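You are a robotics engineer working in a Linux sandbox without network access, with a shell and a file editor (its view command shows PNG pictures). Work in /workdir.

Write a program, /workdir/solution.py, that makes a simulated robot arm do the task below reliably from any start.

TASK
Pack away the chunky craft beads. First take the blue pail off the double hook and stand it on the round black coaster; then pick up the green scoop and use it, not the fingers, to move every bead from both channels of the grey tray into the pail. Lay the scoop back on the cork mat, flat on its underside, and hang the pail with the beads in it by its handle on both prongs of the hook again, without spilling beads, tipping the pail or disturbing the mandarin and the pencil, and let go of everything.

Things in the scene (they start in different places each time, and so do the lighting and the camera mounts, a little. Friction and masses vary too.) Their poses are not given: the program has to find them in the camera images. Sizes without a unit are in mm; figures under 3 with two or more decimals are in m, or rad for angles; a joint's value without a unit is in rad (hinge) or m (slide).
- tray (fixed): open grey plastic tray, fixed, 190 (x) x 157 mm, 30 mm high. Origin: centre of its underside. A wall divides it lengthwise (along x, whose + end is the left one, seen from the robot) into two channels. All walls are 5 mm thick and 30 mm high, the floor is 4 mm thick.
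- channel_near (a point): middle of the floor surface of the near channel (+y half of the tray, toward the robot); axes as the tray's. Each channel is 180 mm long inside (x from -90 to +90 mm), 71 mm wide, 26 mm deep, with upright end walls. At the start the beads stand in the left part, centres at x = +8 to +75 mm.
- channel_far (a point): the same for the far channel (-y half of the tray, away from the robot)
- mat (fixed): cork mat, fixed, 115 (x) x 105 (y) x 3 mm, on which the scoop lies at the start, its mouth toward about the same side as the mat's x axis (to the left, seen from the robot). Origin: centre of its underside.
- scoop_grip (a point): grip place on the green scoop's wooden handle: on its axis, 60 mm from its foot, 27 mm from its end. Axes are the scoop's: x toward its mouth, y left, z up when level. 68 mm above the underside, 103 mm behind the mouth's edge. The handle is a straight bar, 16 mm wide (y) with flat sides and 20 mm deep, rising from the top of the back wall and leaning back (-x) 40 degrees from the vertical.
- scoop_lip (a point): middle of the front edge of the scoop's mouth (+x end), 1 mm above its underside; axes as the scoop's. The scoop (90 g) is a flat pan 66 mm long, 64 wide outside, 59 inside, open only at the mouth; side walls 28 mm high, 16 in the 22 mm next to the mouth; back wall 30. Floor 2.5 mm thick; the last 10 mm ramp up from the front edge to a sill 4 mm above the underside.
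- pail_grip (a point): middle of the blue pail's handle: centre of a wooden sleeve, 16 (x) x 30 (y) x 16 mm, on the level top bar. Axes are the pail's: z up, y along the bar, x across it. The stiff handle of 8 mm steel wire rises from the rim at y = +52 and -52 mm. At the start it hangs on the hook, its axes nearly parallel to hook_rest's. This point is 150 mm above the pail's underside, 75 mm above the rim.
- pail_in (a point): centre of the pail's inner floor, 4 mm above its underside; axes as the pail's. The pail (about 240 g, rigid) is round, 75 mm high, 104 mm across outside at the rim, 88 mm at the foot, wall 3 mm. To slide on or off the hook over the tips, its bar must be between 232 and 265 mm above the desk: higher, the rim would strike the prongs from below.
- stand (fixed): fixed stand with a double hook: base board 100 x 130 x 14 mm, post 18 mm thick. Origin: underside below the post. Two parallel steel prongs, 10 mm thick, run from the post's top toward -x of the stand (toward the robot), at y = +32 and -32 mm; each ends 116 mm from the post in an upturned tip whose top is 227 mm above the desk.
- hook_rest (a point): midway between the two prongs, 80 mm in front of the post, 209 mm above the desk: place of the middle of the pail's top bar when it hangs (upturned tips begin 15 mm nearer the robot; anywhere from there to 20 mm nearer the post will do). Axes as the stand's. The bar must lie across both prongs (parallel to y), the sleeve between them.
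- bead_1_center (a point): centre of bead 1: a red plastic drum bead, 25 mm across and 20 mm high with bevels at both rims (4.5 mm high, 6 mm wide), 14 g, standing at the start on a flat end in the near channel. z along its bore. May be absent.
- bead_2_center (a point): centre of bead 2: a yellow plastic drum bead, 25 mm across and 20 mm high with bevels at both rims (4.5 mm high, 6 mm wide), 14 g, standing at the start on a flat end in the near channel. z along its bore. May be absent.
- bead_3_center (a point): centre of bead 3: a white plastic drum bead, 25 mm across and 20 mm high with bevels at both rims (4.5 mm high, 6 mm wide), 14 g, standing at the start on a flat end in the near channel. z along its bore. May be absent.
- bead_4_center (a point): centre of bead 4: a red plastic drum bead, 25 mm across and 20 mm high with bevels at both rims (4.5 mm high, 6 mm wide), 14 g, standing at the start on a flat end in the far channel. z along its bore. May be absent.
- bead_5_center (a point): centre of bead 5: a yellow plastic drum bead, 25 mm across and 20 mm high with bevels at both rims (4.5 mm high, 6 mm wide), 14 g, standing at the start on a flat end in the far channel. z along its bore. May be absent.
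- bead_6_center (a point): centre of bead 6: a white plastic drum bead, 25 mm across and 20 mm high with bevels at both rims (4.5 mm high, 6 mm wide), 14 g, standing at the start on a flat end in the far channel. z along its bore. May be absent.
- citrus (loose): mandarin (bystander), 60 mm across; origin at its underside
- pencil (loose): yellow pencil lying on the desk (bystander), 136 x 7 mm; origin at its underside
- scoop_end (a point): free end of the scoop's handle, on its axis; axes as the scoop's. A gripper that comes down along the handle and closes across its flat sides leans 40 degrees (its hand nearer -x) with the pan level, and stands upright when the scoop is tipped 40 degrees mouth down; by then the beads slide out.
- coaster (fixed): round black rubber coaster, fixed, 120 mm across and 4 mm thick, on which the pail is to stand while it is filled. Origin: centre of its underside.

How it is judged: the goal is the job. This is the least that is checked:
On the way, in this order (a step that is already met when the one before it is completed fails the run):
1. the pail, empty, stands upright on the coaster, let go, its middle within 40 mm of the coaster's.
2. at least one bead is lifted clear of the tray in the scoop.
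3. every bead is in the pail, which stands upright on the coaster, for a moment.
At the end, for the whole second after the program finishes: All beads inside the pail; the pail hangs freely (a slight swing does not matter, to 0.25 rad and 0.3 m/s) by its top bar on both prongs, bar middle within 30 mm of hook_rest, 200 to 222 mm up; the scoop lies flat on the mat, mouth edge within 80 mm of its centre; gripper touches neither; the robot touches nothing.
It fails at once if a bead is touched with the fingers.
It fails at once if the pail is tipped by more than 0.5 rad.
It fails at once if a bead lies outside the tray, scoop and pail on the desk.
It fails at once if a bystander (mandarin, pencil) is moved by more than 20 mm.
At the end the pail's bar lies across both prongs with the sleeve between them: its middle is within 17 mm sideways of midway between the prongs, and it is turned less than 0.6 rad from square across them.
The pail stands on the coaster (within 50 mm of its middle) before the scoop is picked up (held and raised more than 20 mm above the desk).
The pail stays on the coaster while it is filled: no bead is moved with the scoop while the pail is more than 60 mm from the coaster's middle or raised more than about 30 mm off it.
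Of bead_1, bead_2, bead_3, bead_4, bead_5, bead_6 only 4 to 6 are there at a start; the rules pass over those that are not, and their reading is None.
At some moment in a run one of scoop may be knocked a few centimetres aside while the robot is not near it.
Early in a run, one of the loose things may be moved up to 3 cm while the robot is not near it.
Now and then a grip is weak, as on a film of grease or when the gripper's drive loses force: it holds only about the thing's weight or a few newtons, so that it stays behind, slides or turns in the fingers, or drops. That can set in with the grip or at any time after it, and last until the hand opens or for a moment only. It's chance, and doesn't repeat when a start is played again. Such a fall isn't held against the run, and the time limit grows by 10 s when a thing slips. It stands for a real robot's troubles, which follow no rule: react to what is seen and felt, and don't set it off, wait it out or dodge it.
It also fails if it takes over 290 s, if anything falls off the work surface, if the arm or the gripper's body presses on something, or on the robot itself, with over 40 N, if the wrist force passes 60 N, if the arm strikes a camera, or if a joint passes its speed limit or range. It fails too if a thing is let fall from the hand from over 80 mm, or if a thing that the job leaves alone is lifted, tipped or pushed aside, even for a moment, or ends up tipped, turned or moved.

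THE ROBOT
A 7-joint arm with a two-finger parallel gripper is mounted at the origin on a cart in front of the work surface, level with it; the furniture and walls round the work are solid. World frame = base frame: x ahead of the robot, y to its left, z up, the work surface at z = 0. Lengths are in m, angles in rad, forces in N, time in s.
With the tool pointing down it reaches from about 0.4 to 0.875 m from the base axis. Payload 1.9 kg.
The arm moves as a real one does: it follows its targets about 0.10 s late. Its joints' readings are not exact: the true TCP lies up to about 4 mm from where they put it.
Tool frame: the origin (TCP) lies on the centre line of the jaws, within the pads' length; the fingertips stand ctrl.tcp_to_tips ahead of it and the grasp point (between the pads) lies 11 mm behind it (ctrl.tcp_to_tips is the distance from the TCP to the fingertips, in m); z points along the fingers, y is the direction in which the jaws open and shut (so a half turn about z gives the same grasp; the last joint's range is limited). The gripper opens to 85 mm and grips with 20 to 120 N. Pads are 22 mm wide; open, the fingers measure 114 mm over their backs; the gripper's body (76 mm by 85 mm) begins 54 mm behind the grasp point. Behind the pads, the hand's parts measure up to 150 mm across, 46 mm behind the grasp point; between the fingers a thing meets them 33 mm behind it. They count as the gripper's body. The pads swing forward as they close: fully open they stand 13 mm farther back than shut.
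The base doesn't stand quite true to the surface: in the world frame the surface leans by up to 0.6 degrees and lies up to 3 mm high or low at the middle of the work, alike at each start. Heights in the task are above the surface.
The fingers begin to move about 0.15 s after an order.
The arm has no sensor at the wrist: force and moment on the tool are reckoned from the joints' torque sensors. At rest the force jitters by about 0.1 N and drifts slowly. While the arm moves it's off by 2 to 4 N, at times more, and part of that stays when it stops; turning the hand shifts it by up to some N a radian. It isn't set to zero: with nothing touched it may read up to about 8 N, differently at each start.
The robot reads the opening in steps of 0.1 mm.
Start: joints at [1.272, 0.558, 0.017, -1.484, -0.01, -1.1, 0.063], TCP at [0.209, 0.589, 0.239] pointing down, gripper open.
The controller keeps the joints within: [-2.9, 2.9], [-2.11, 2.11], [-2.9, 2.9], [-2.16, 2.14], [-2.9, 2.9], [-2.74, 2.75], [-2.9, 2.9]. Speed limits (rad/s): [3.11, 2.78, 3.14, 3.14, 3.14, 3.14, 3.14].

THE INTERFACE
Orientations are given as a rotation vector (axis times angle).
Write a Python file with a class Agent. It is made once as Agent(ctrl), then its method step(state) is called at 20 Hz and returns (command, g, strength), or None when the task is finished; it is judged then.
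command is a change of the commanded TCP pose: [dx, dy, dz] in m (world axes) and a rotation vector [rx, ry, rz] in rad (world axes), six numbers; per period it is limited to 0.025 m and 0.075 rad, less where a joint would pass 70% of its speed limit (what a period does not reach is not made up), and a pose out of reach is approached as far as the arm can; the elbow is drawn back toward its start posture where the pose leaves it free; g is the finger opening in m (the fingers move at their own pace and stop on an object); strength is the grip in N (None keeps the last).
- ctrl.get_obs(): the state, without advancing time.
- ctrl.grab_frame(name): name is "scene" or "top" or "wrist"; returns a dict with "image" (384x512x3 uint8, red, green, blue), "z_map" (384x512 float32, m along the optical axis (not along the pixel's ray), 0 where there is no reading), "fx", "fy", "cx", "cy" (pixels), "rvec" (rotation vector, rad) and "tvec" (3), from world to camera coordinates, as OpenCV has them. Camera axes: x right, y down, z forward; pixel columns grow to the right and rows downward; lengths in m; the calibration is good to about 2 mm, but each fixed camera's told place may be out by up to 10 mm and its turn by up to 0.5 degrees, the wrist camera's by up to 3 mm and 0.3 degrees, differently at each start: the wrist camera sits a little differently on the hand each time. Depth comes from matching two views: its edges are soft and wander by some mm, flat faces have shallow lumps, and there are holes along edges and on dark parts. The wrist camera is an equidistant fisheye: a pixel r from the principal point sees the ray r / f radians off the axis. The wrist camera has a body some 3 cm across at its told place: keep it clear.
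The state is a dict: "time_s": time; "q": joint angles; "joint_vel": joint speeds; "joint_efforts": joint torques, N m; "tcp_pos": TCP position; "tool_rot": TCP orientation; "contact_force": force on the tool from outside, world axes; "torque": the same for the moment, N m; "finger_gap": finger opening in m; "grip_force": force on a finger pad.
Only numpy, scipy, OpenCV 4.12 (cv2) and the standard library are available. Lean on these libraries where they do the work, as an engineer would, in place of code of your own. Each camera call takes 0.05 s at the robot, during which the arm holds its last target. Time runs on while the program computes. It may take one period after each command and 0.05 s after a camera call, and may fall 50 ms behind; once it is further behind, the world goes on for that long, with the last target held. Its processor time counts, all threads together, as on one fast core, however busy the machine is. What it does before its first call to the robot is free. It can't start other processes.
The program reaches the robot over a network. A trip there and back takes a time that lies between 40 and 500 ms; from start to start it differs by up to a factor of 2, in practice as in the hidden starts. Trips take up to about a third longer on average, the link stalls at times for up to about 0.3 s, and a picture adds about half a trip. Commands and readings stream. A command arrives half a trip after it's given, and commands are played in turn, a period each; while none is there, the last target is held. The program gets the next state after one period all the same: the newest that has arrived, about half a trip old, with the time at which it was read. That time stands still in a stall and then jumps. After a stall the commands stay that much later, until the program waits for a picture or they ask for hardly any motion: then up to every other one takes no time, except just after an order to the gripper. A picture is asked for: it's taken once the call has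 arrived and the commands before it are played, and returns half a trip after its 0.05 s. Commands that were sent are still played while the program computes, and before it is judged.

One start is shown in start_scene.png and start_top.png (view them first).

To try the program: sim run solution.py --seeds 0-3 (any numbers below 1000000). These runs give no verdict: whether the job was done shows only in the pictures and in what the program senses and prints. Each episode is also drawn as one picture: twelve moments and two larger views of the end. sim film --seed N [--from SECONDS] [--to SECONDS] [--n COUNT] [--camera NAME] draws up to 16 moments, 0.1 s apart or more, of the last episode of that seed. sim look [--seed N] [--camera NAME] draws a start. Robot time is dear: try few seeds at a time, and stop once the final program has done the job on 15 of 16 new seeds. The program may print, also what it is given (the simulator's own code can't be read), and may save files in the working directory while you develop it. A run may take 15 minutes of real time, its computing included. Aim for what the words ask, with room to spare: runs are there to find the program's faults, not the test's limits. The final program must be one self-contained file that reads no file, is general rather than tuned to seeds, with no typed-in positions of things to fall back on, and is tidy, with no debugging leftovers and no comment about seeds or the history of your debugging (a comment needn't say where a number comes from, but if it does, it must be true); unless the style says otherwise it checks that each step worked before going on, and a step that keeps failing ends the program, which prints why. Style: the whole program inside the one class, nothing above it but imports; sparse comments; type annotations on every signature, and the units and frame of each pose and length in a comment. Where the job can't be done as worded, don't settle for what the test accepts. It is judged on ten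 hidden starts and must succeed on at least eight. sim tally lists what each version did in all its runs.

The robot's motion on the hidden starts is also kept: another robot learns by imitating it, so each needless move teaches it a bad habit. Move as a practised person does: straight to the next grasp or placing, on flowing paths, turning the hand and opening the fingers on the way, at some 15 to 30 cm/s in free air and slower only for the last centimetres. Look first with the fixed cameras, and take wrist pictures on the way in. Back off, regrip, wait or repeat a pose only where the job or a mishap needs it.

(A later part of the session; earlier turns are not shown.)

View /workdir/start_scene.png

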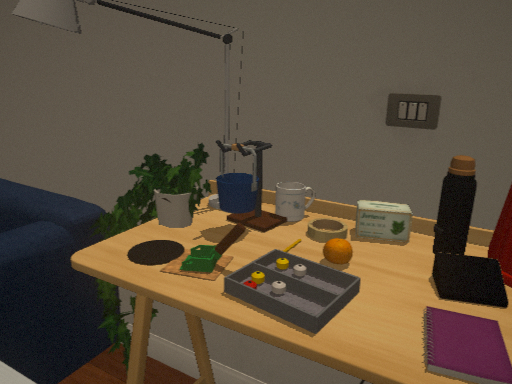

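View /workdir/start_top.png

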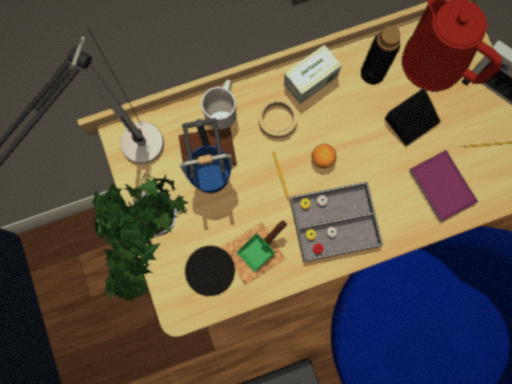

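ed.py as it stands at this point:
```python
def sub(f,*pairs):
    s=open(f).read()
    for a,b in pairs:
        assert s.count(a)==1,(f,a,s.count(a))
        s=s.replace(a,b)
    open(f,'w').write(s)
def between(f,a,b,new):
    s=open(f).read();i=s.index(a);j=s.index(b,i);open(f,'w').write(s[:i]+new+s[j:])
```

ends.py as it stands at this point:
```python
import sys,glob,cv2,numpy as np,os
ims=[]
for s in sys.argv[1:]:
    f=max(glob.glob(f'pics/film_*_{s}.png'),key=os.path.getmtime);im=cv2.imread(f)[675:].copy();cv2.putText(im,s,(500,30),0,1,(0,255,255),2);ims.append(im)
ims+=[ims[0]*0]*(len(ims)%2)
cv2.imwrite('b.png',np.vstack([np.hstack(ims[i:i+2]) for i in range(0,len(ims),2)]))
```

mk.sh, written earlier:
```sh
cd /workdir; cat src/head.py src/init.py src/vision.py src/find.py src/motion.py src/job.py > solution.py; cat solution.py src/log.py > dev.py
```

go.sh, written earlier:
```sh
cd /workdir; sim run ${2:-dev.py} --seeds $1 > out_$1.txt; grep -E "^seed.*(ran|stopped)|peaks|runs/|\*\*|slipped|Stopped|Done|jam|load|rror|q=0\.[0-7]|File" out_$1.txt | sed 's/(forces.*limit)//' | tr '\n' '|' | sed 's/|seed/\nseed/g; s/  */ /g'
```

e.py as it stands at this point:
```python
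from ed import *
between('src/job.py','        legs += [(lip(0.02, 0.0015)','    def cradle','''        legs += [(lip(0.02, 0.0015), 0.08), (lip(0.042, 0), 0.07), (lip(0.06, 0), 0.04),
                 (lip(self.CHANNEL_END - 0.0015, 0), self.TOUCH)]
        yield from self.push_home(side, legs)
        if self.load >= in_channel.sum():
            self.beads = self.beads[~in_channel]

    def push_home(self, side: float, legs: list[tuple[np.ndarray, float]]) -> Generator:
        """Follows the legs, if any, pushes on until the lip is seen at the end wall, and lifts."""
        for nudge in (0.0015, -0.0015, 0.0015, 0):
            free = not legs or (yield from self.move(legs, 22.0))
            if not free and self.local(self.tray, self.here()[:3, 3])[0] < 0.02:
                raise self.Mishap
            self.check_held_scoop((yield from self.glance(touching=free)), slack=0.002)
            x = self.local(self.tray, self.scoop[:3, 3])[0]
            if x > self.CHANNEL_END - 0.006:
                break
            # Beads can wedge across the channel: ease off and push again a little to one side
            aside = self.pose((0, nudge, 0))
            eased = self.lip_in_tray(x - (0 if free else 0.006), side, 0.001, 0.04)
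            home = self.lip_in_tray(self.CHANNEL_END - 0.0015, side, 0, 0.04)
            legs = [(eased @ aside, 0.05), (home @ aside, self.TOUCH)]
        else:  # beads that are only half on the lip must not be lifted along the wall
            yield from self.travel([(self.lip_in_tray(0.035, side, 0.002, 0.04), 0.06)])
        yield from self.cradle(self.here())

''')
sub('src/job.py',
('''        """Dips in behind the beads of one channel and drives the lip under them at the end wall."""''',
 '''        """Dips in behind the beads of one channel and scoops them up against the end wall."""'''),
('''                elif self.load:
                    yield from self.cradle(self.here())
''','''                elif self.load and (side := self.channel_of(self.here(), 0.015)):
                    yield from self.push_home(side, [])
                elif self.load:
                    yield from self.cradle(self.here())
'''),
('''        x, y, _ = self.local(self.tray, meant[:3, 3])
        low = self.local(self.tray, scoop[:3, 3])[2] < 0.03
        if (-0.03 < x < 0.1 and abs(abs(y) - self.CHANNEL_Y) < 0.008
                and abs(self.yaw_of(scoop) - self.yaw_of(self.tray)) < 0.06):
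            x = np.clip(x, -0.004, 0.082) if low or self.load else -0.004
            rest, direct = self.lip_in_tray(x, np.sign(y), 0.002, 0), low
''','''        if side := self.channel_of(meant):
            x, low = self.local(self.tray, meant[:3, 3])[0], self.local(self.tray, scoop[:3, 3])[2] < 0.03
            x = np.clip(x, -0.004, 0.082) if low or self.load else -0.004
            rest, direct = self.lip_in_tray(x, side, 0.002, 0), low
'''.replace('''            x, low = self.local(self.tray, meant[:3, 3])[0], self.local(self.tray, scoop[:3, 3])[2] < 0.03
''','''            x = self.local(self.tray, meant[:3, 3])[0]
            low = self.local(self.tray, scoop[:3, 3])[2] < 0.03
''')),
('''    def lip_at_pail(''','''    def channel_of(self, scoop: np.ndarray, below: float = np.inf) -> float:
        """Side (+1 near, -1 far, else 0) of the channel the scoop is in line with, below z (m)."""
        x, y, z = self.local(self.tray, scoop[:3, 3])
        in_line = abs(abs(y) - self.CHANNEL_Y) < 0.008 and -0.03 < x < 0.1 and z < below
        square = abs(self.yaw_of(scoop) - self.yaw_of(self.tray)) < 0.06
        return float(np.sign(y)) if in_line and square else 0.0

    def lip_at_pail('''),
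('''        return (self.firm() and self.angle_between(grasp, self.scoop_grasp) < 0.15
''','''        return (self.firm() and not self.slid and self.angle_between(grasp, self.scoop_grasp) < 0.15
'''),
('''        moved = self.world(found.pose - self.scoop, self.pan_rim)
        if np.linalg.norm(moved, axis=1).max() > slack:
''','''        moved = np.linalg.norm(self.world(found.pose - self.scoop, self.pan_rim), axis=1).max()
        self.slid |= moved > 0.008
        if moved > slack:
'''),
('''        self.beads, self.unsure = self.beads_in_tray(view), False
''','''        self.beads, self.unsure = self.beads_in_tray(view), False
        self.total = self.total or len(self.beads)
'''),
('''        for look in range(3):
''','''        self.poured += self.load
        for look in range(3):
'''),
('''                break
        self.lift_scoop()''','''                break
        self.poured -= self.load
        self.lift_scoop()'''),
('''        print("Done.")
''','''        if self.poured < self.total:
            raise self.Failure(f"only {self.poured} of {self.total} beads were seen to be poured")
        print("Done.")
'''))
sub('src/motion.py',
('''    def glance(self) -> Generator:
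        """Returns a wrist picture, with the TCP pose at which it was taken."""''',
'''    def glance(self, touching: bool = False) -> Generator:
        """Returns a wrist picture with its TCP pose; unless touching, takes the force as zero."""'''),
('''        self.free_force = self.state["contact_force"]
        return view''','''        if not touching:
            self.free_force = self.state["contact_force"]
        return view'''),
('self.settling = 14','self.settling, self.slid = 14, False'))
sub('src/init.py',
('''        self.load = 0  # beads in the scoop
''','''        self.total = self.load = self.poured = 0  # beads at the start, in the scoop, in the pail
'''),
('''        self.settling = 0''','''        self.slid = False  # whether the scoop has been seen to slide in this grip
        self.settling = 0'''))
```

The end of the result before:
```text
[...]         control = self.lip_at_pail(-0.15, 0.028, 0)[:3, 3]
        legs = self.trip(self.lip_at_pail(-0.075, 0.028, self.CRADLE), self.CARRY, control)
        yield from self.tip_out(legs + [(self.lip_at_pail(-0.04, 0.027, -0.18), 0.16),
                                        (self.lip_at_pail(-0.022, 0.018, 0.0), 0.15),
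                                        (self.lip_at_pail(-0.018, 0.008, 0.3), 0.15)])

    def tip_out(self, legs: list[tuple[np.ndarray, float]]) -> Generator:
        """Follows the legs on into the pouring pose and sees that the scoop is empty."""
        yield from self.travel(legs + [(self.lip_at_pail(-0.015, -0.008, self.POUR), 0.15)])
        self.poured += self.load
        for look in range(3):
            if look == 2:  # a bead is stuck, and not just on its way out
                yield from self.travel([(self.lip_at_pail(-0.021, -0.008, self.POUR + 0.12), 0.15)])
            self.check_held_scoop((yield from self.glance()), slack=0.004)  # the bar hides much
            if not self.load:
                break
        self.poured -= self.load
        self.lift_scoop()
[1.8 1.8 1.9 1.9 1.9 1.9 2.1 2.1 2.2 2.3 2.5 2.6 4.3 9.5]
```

```bash
cd /workdir && cat > e.py <<'EOF'
from ed import *
sub('src/job.py',('self.lip_in_tray(x - (0 if free else 0.006), side, 0.001, 0.04)','self.lip_in_tray(max(x if free else x - 0.006, 0), side, 0.001, 0.04)'))
EOF
python3 e.py; sh mk.sh; cat dev.py > injI.py && cat >> injI.py <<'EOF'
B2=Agent
class Agent(B2):
    k=0
    def holding(s): return super().holding()
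    def command(s,t):
        if s.held is not None and abs(s.held[2,3])>.03 and s.beads is not None:
            x,y,z=s.local(s.tray,s.here()[:3,3])
            if z<.01 and x>.076 and s.k==(0 if y>0 else 1):
                s.k+=1;s.slid=y<0;print('** INJECT');raise s.Mishap
        return super().command(t)
EOF
sh go.sh 903 injI.py; echo; sh go.sh 901
```

```text
seed 903: ran (67.56 s, 1.6 s of it while the program computed)| peaks : {'wrist_N': 6.15, 'joint_speed': 0.62}| /workdir/runs/041| 17.3 held True load 0 [470.4 -331.6 52.6 96.7 12.4 -0.1] d=[-1.1 -0.1 0.5 0.0 -0.2 0.0] q=1.00| ** INJECT| The scoop slipped or met something.| 20.1 held True load 3 [459.8 -245.0 5.4 98.9 2.3 0.5] d=[-1.0 0.2 -0.5 0.0 0.8 0.1] q=1.00| 20.4 held True load 3 [459.5 -242.1 5.8 98.9 2.4 0.5] d=[0.0 0.0 -0.0 -0.0 0.0 -0.0] q=1.00| 21.5 held True load 3 [455.3 -229.6 5.5 98.8 1.3 0.5] d=[0.0 0.0 -0.0 -0.0 0.0 0.0] q=1.00| 22.6 held True load 3 [456.0 -231.5 53.5 99.1 -12.7 0.2] d=[-0.1 -0.3 0.0 0.0 -0.0 0.0] q=1.00| 25.6 held True load 0 [515.0 15.8 76.0 88.3 50.8 -1.0] d=[-0.0 0.0 0.0 -0.0 0.0 0.0] q=1.00| 28.2 held True load 0 [482.5 -408.0 47.3 98.9 6.4 1.3] d=[1.2 0.2 0.2 -0.0 -0.7 0.0] q=1.00| ** INJECT| The scoop slipped or met something.| 32.6 held True load 3 [534.9 -233.0 4.7 98.9 2.3 0.4] d=[-0.9 0.2 -0.4 0.0 0.7 0.0] q=1.00| 36.5 held True load 3 [534.1 -227.4 5.5 98.8 -0.4 -0.0] d=[0.0 0.0 0.0 -0.0 0.0 -0.0] q=1.00| 37.5 held True load 3 [530.6 -217.3 5.3 99.0 1.6 0.4] d=[-0.0 0.0 0.0 0.0 0.0 0.0] q=1.00| 38.7 held True load 3 [530.4 -219.6 51.7 99.2 -12.2 0.3] d=[-0.7 0.2 -1.2 0.1 0.4 0.0] q=1.00| 41.7 held True load 0 [516.4 13.9 76.0 88.1 50.6 -0.9] d=[0.0 0.0 0.0 0.0 0.0 -0.0] q=1.00| 44.4 held True load 0 [486.6 -406.6 49.4 99.0 6.4 0.7] d=[1.2 -0.1 0.3 -0.0 -0.9 0.0] q=1.00| 66.1 find_pail [708.1 -87.6 206.4 -2.8 0.8 0.4] d=[-0.3 -0.2 -1.9 1.4 0.8 0.4] q=0.79| Done.|
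seed 901: ran (60.0 s, 1.68 s of it while the program computed)| peaks : {'wrist_N': 7.97, 'joint_speed': 0.58}| /workdir/runs/042| 18.1 held True load 0 [468.5 -314.9 49.5 83.0 12.4 0.0] d=[-0.9 -0.0 0.4 -0.0 -0.1 0.0] q=1.00| 21.6 held True load 3 [483.9 -208.2 3.6 83.7 1.7 0.5] d=[0.0 -0.0 -0.0 -0.0 0.0 0.0] q=1.00| 22.9 held True load 3 [483.1 -210.9 52.7 83.8 -11.6 0.0] d=[-1.1 -0.0 -0.8 0.0 1.0 0.0] q=1.00| 25.9 held True load 0 [525.5 20.4 69.7 86.8 50.8 -0.1] d=[-0.0 0.0 -0.0 -0.0 0.0 -0.0] q=1.00| 28.4 held True load 0 [547.9 -316.2 46.9 83.4 10.7 0.6] d=[1.1 0.3 1.1 -0.0 -1.2 -0.0] q=1.00| 32.0 held True load 3 [559.3 -218.3 2.8 83.6 1.8 0.4] d=[0.0 -0.0 0.0 -0.0 0.0 0.0] q=1.00| 33.3 held True load 3 [558.9 -220.1 52.9 83.8 -11.5 -0.0] d=[-1.0 -0.1 -0.8 0.1 1.1 -0.0] q=1.00| 36.4 held True load 1 [527.0 15.1 70.2 86.3 50.7 -0.1] d=[-0.0 0.0 0.0 -0.0 0.0 0.0] q=1.00| 36.8 held True load 0 [525.8 8.5 69.7 86.4 51.9 0.2] d=[0.0 0.0 0.0 -0.0 0.0 -0.0] q=1.00| Done.|
```

```bash
cd /workdir && awk 'length>100' solution.py; md5sum solution.py; sh go.sh 1000-1003 solution.py; rm b.png; python3 ends.py 1000 1001 1002 1003
```

View /workdir/b.png

```text
42f4b074c6e33e321942a5bd2c3839fd  solution.py
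seed 1000: ran (67.31 s, 1.59 s of it while the program computed)| peaks : {'wrist_N': 14.26, 'joint_speed': 0.56}| The scoop slipped or met something.| The scoop slipped or met something.| Done.
seed 1001: ran (58.48 s, 1.43 s of it while the program computed)| peaks : {'wrist_N': 6.72, 'joint_speed': 0.57}| Done.
seed 1002: ran (64.05 s, 1.59 s of it while the program computed)| peaks : {'wrist_N': 33.9, 'joint_speed': 0.54}| The pail slipped or met something.| Done.
seed 1003: ran (67.03 s, 1.57 s of it while the program computed)| peaks : {'wrist_N': 8.12, 'joint_speed': 0.49}| The scoop slipped or met something.| Done.|
```

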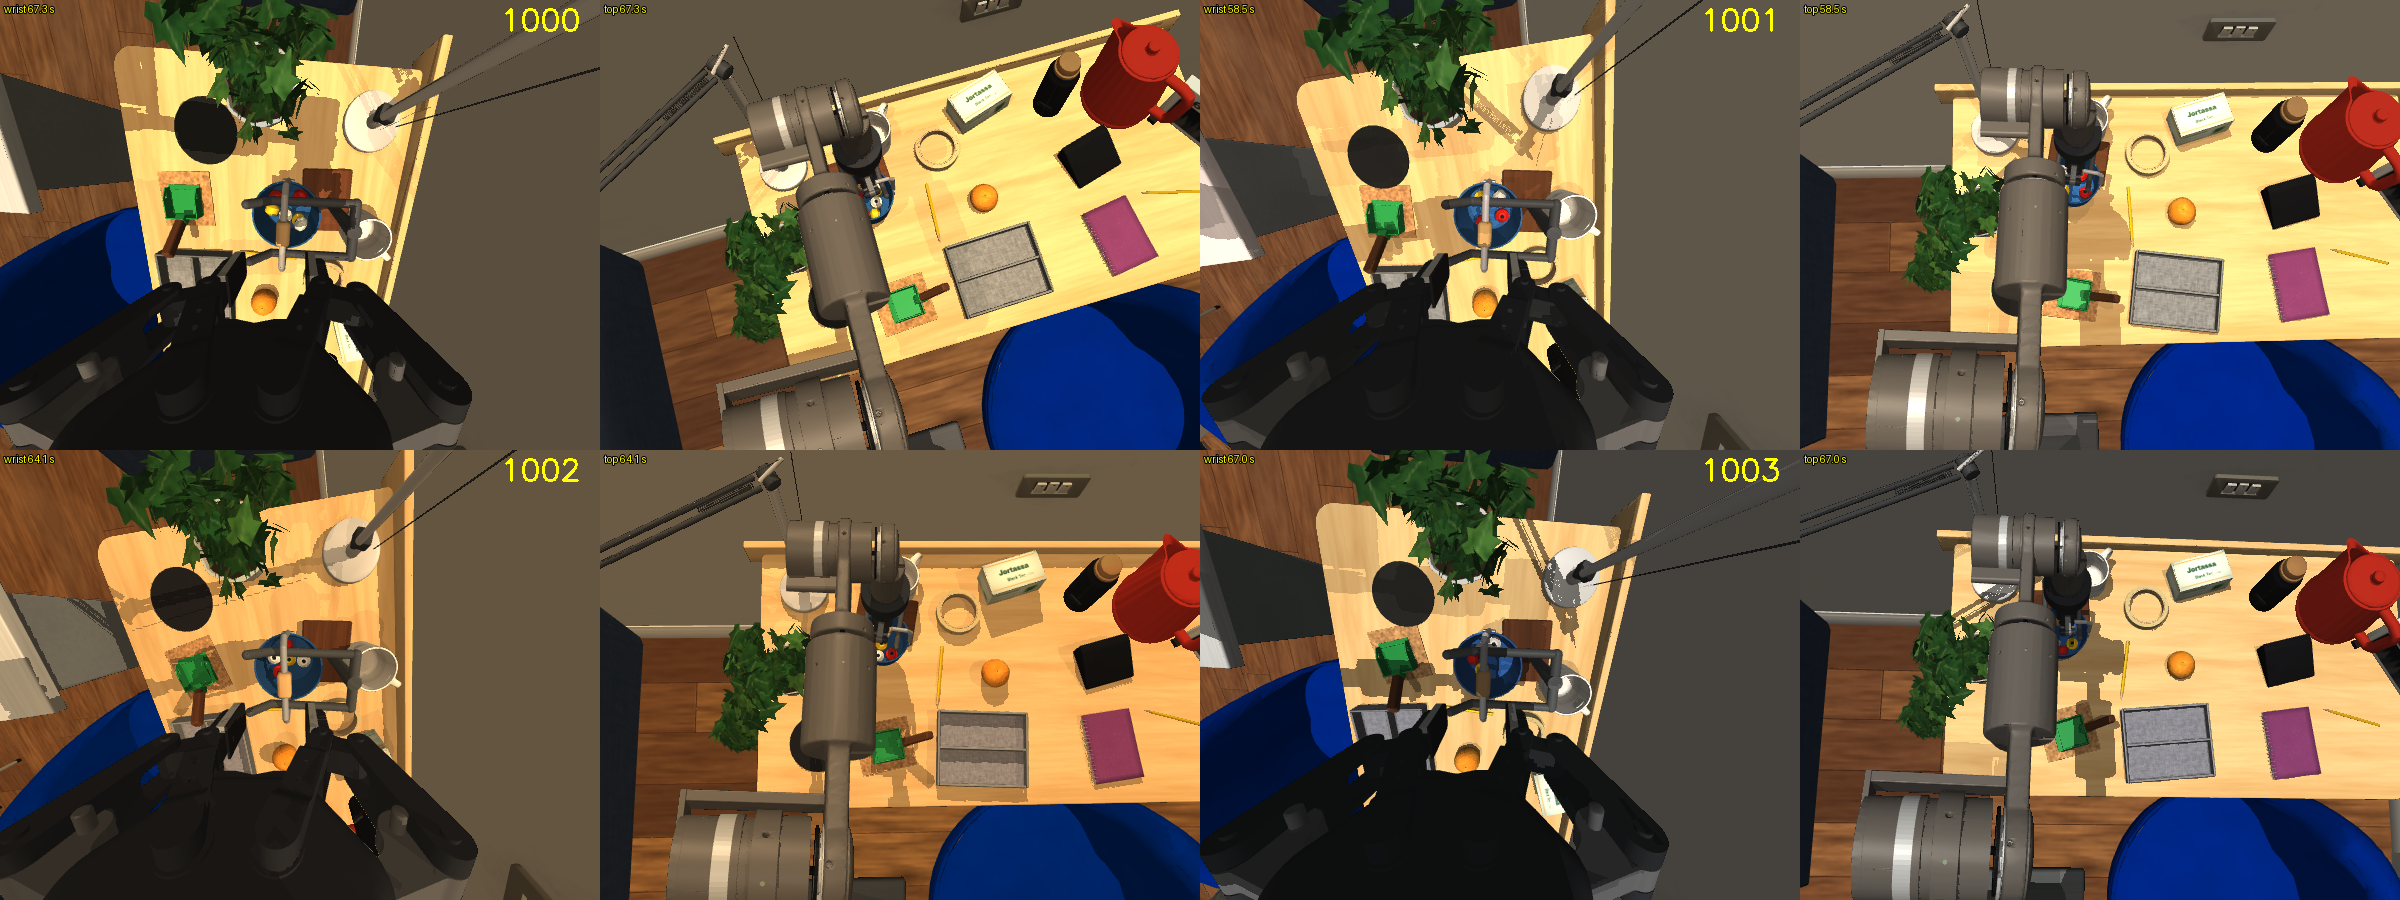

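```bash
cd /workdir && sh go.sh 1004-1007 solution.py; rm b.png; python3 ends.py 1004 1005 1006 1007
```

View /workdir/b.png

```text
seed 1004: ran (59.8 s, 1.45 s of it while the program computed)| peaks : {'wrist_N': 8.89, 'joint_speed': 0.54}| Done.
seed 1005: ran (49.0 s, 1.4 s of it while the program computed)| peaks : {'wrist_N': 6.59, 'joint_speed': 0.52}| Done.
seed 1006: ran (62.7 s, 1.63 s of it while the program computed)| peaks : {'wrist_N': 37.72, 'joint_speed': 0.64}| Done.
seed 1007: ran (56.12 s, 1.56 s of it while the program computed)| peaks : {'wrist_N': 7.09, 'joint_speed': 0.57}| Done.|
```

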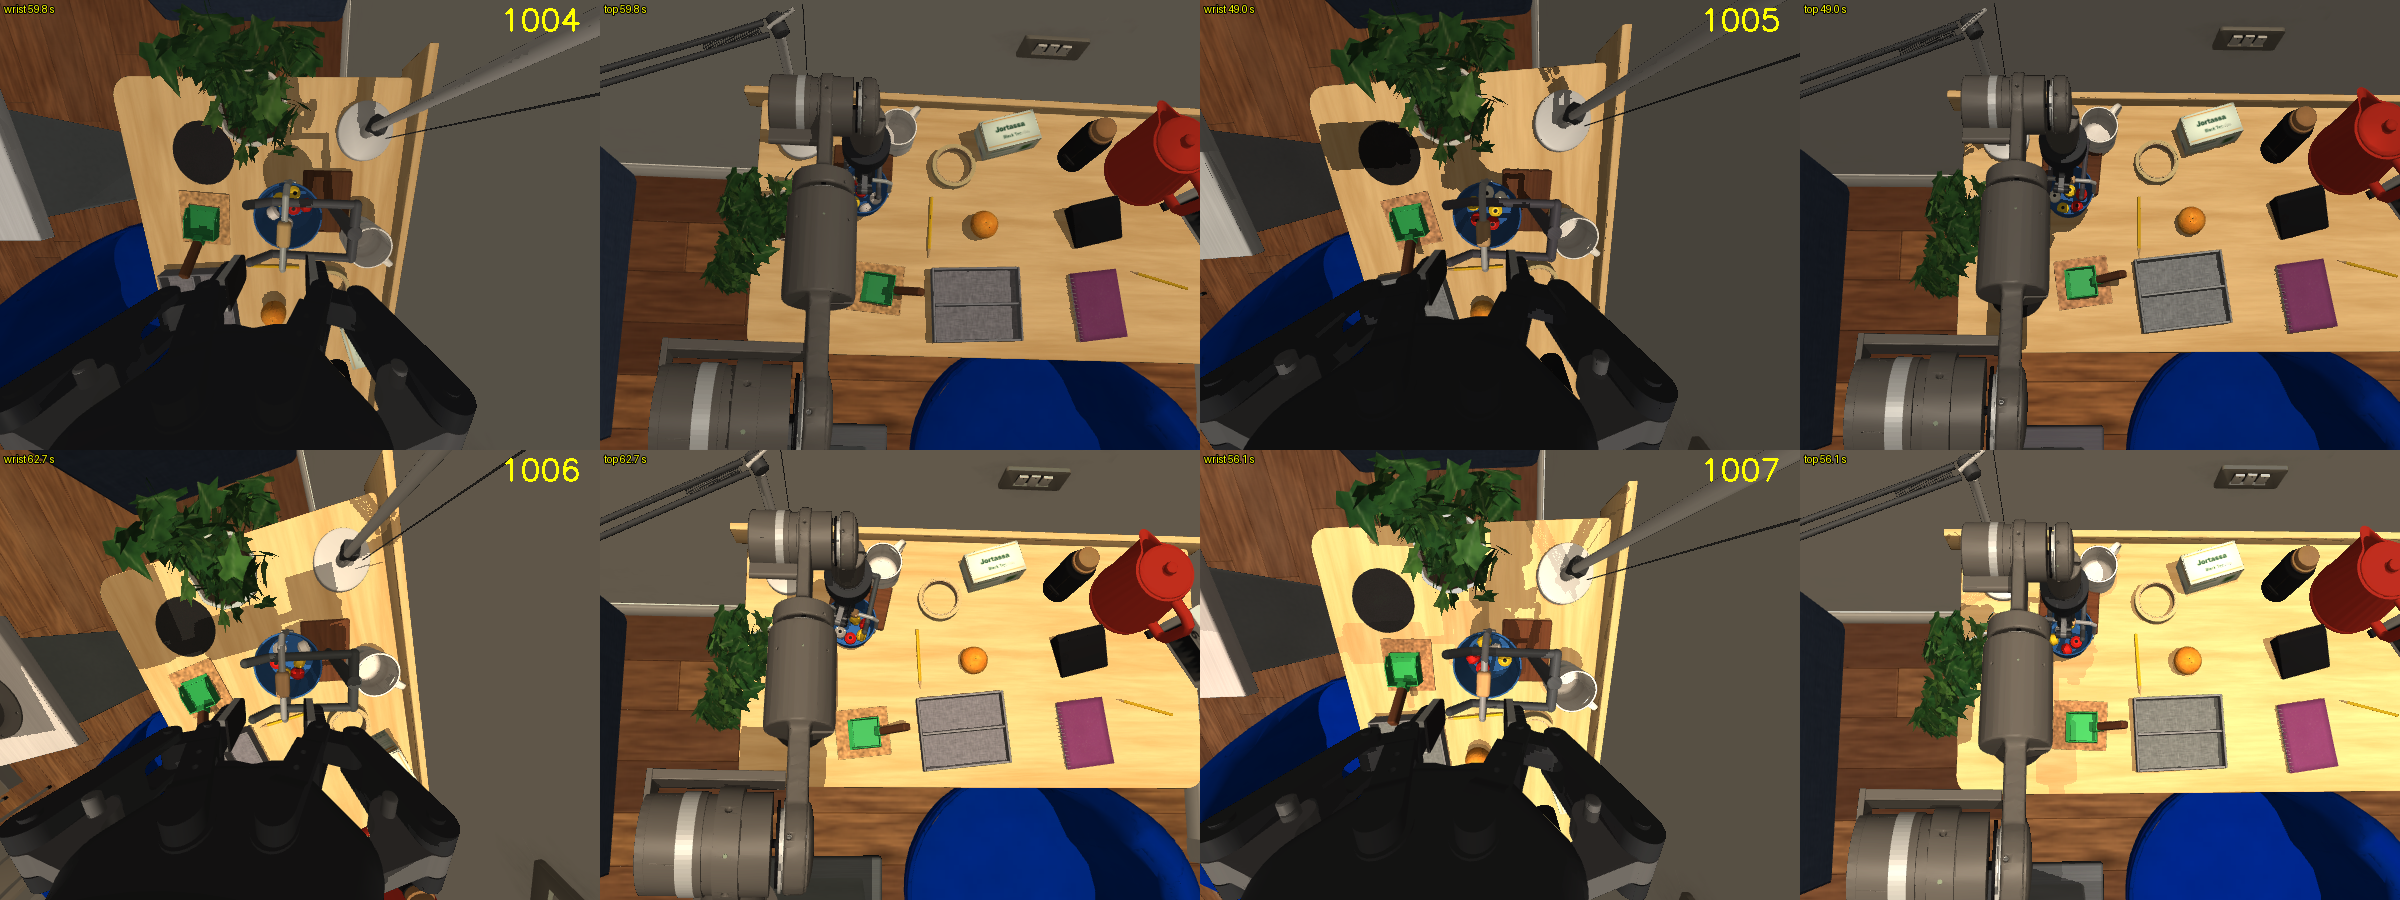

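```bash
cd /workdir && sh go.sh 1008-1011 solution.py; rm b.png; python3 ends.py 1008 1009 1010 1011
```

View /workdir/b.png

```text
seed 1008: ran (59.31 s, 1.66 s of it while the program computed)| peaks : {'wrist_N': 17.47, 'joint_speed': 0.54}| Done.
seed 1009: ran (54.67 s, 1.62 s of it while the program computed)| peaks : {'wrist_N': 6.14, 'joint_speed': 0.58}| Done.
seed 1010: ran (57.87 s, 1.44 s of it while the program computed)| peaks : {'wrist_N': 5.89, 'joint_speed': 0.68}| Done.
seed 1011: ran (62.28 s, 1.66 s of it while the program computed)| peaks : {'wrist_N': 13.26, 'joint_speed': 0.5}| Done.|
```

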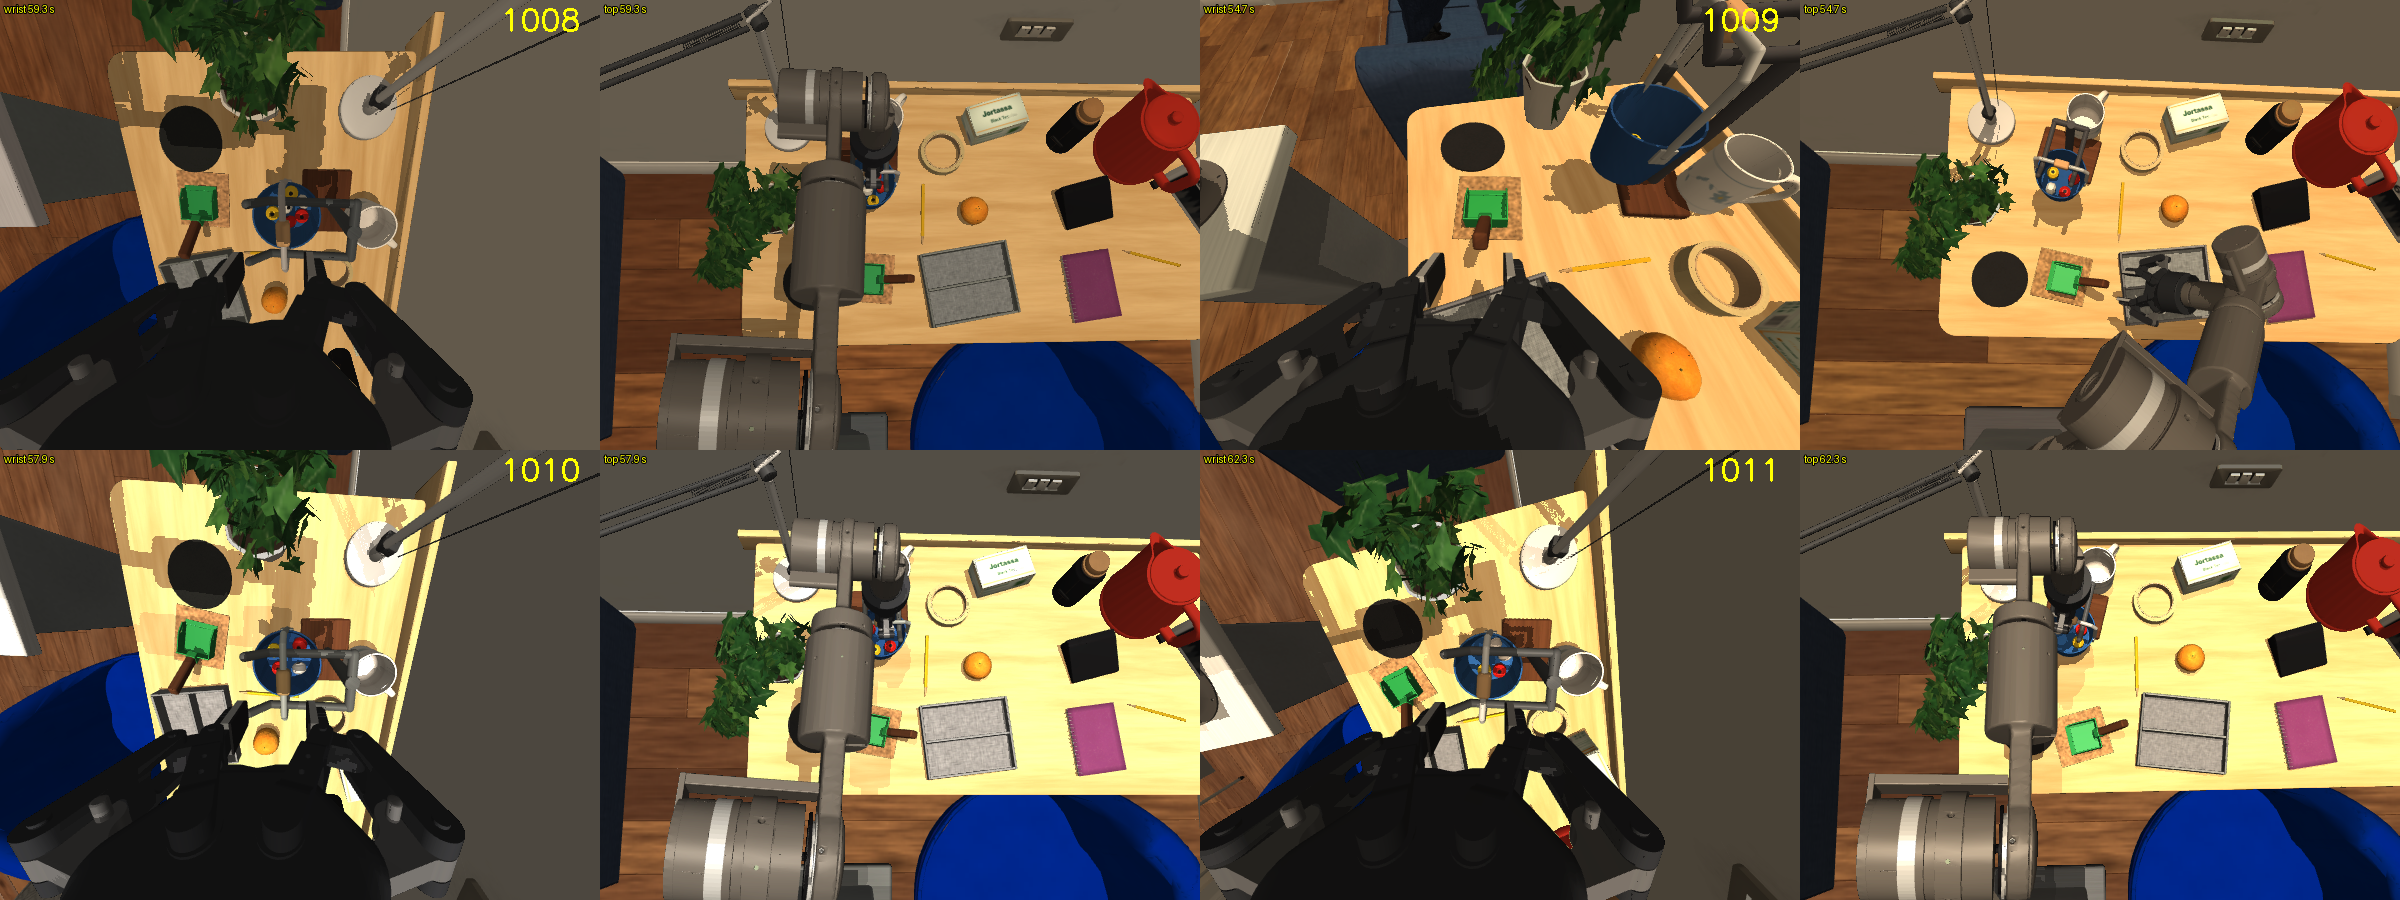

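```bash
cd /workdir && sh go.sh 1012-1015 solution.py; rm b.png; python3 ends.py 1012 1013 1014 1015; echo; sim tally | tail -22; md5sum solution.py
```

View /workdir/b.png

```text
seed 1012: ran (61.63 s, 1.65 s of it while the program computed)| peaks : {'wrist_N': 8.65, 'joint_speed': 0.51}| Done.
seed 1013: ran (70.23 s, 1.75 s of it while the program computed)| peaks : {'wrist_N': 10.82, 'joint_speed': 0.64}| The scoop slipped or met something.| The scoop slipped or met something.| Done.
seed 1014: ran (55.32 s, 1.59 s of it while the program computed)| peaks : {'wrist_N': 8.17, 'joint_speed': 0.57}| The pail slipped or met something.| Done.
seed 1015: ran (57.99 s, 1.27 s of it while the program computed)| peaks : {'wrist_N': 10.16, 'joint_speed': 0.6}| Done.|
versions 1-22: 76 runs
version 23, solution.py: 8 runs, on seeds 400-407; peak wrist force 40 N, highest fall 59 mm, largest shift of a thing to be left alone 0 mm
version 24, dev.py: 1 runs, on seeds 405; peak wrist force 41 N, highest fall 44 mm, largest shift of a thing to be left alone 0 mm
version 25, dev.py: 1 runs, on seeds 405; peak wrist force 12 N, highest fall 38 mm, largest shift of a thing to be left alone 0 mm
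version 26, solution.py: 12 runs, on seeds 500-511; peak wrist force 45 N, highest fall 72 mm, largest shift of a thing to be left alone 0 mm
version 27, captop.py: 60 runs, on seeds 508,510,600-629,700-727; peak wrist force 0 N, highest fall 0 mm, largest shift of a thing to be left alone 0 mm
version 28, dev.py: 5 runs, on seeds 508,620,708,718,724; peak wrist force 16 N, highest fall 64 mm, largest shift of a thing to be left alone 0 mm
version 29, solution.py: 4 runs, on seeds 800-803; peak wrist force 43 N, highest fall 66 mm, largest shift of a thing to be left alone 0 mm
version 30, dev.py: 3 runs, on seeds 801,901,903; peak wrist force 18 N, highest fall 55 mm, largest shift of a thing to be left alone 0 mm
version 31, solution.py: 4 runs, on seeds 900-903; peak wrist force 48 N, highest fall 52 mm, largest shift of a thing to be left alone 0 mm
version 32, injI.py: 1 runs, on seeds 903; peak wrist force 6 N, highest fall 67 mm, largest shift of a thing to be left alone 0 mm
version 33, dev.py: 1 runs, on seeds 901; peak wrist force 8 N, highest fall 54 mm, largest shift of a thing to be left alone 0 mm
version 34, solution.py as it stands: 16 runs, on seeds 1000-1015; peak wrist force 38 N, highest fall 60 mm, largest shift of a thing to be left alone 0 mm
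42f4b074c6e33e321942a5bd2c3839fd  solution.py
```

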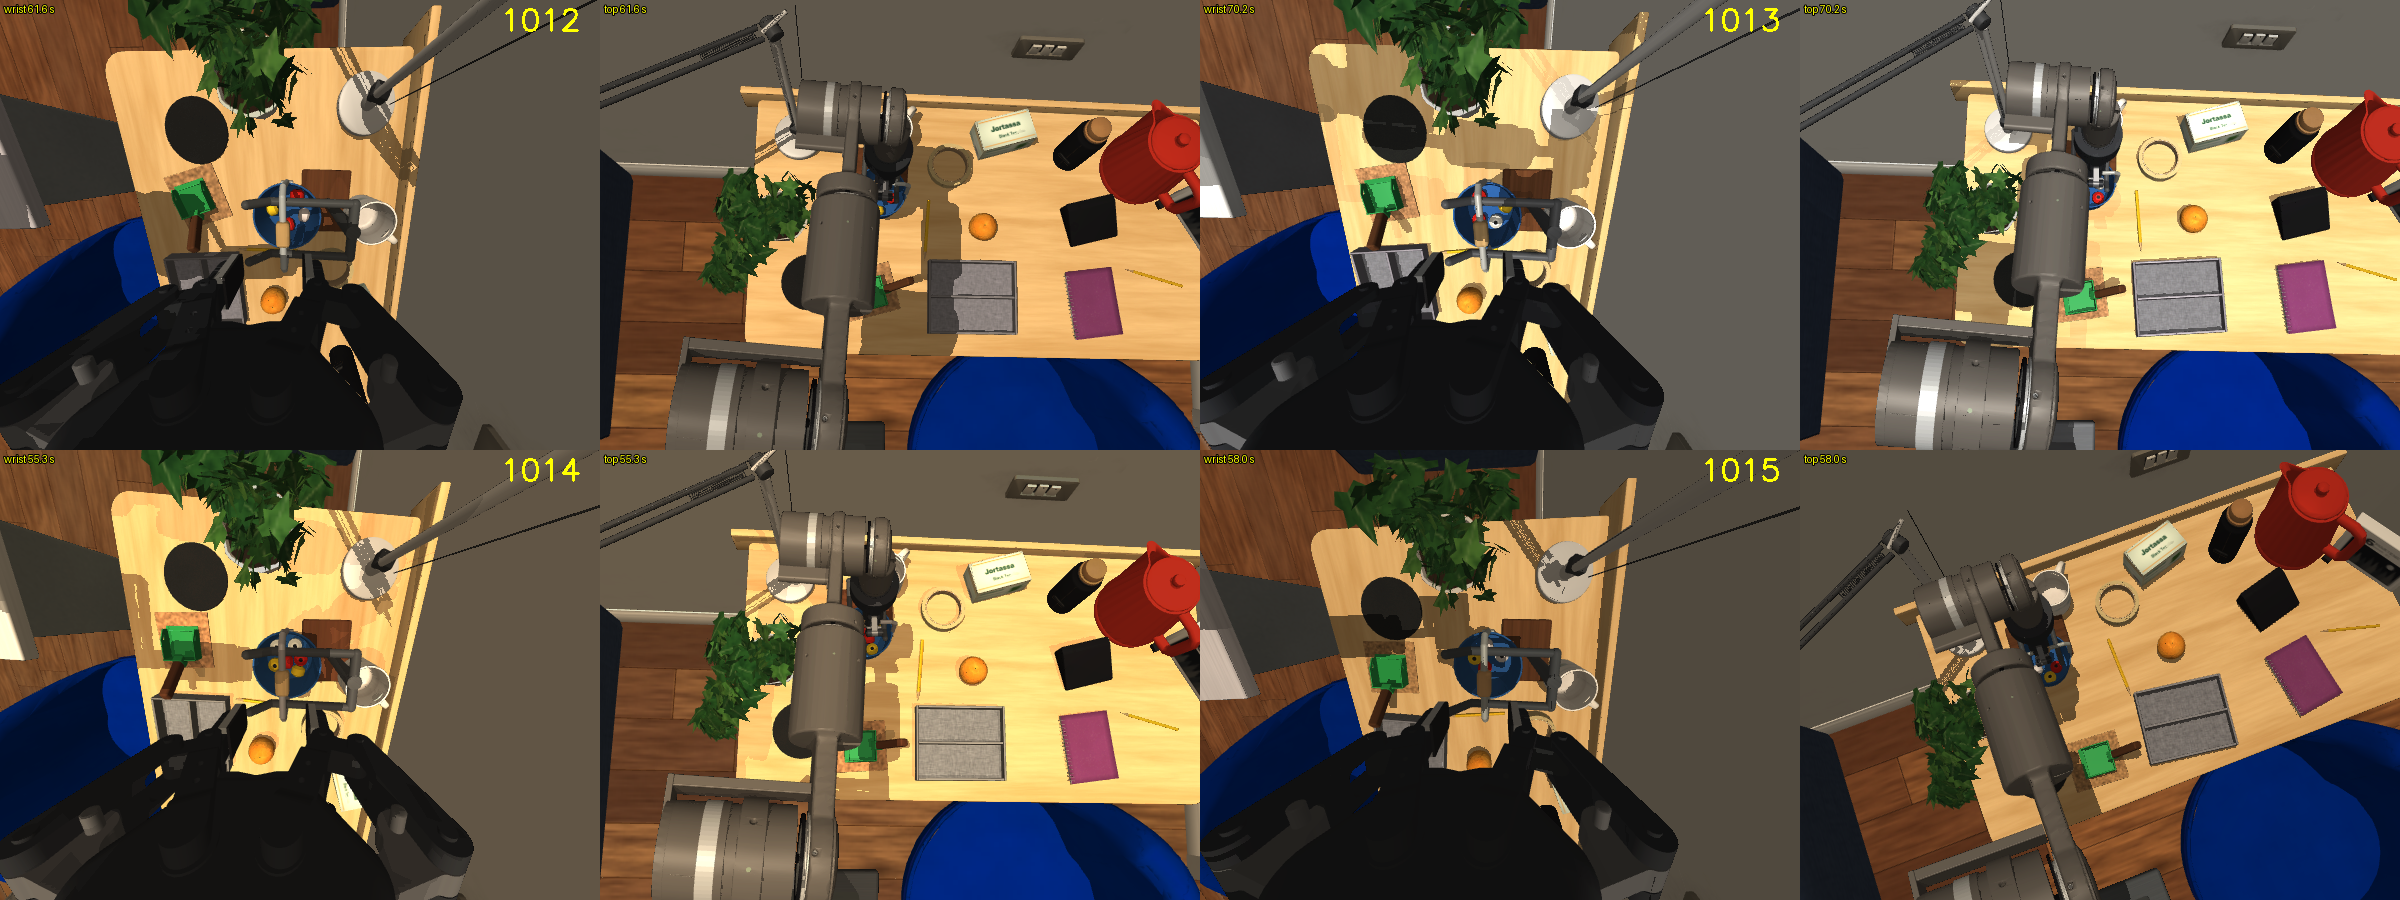

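```bash
cd /workdir && python3 - <<'EOF'
import ast,re
s=open('solution.py').read();t=ast.parse(s)
print({type(n).__name__ for n in t.body},len(s.splitlines()))
for n in ast.walk(t):
    if isinstance(n,ast.FunctionDef):
        if n.returns is None or any(a.annotation is None for a in n.args.args if a.arg!='self'): print('unannotated',n.name)
        if len(re.findall(r'\b'+n.name+r'\b',s))<2: print('unused',n.name)
print(re.findall(r'print\(.*|seed|open\(',s))
EOF
python3 ends.py 509 511
```

View /workdir/b.png

```text
{'ClassDef', 'ImportFrom', 'Import'} 1370
unused __init__
['print(f"Stopped: {reason}.")', 'print("Done.")', 'print("The pail slipped or met something.")', 'print("The scoop slipped or met something.")']
```

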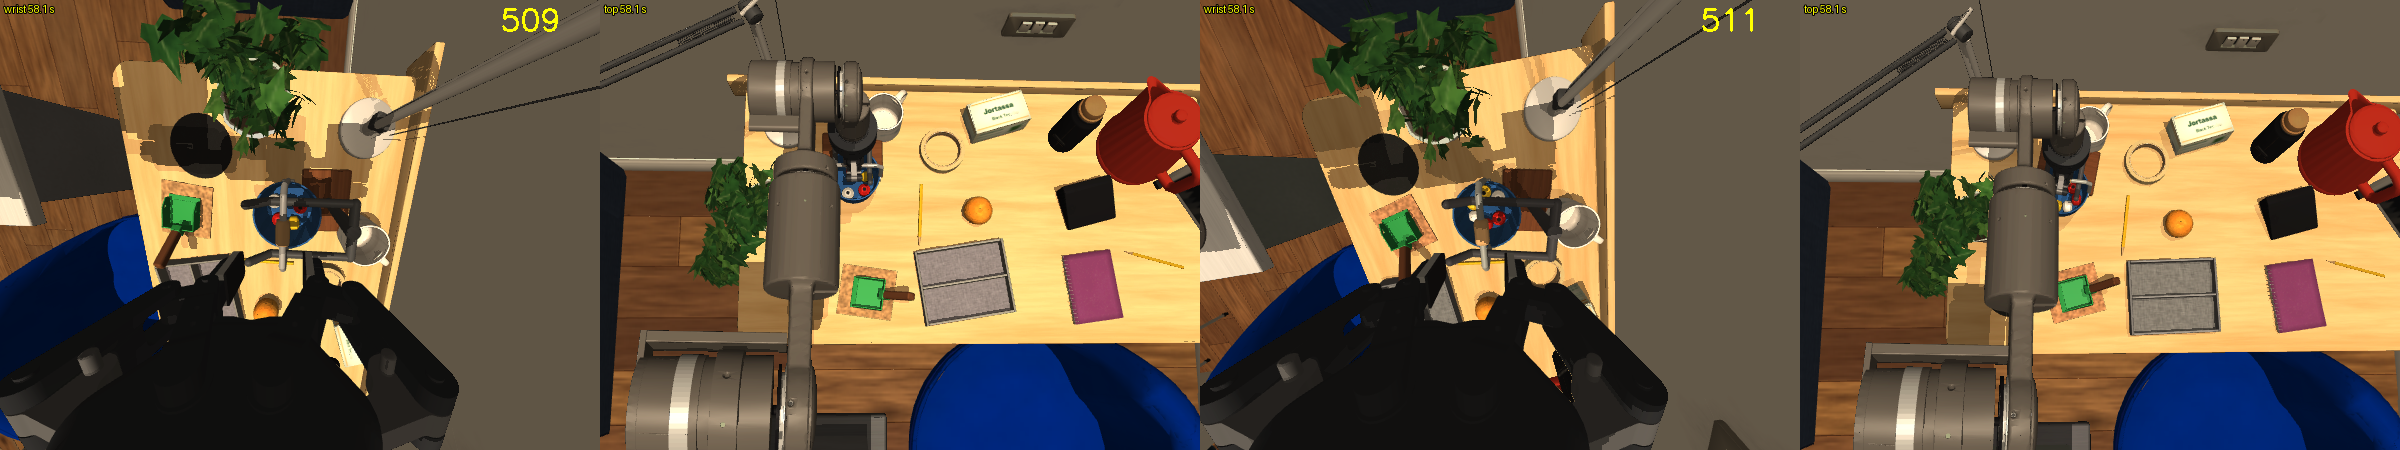

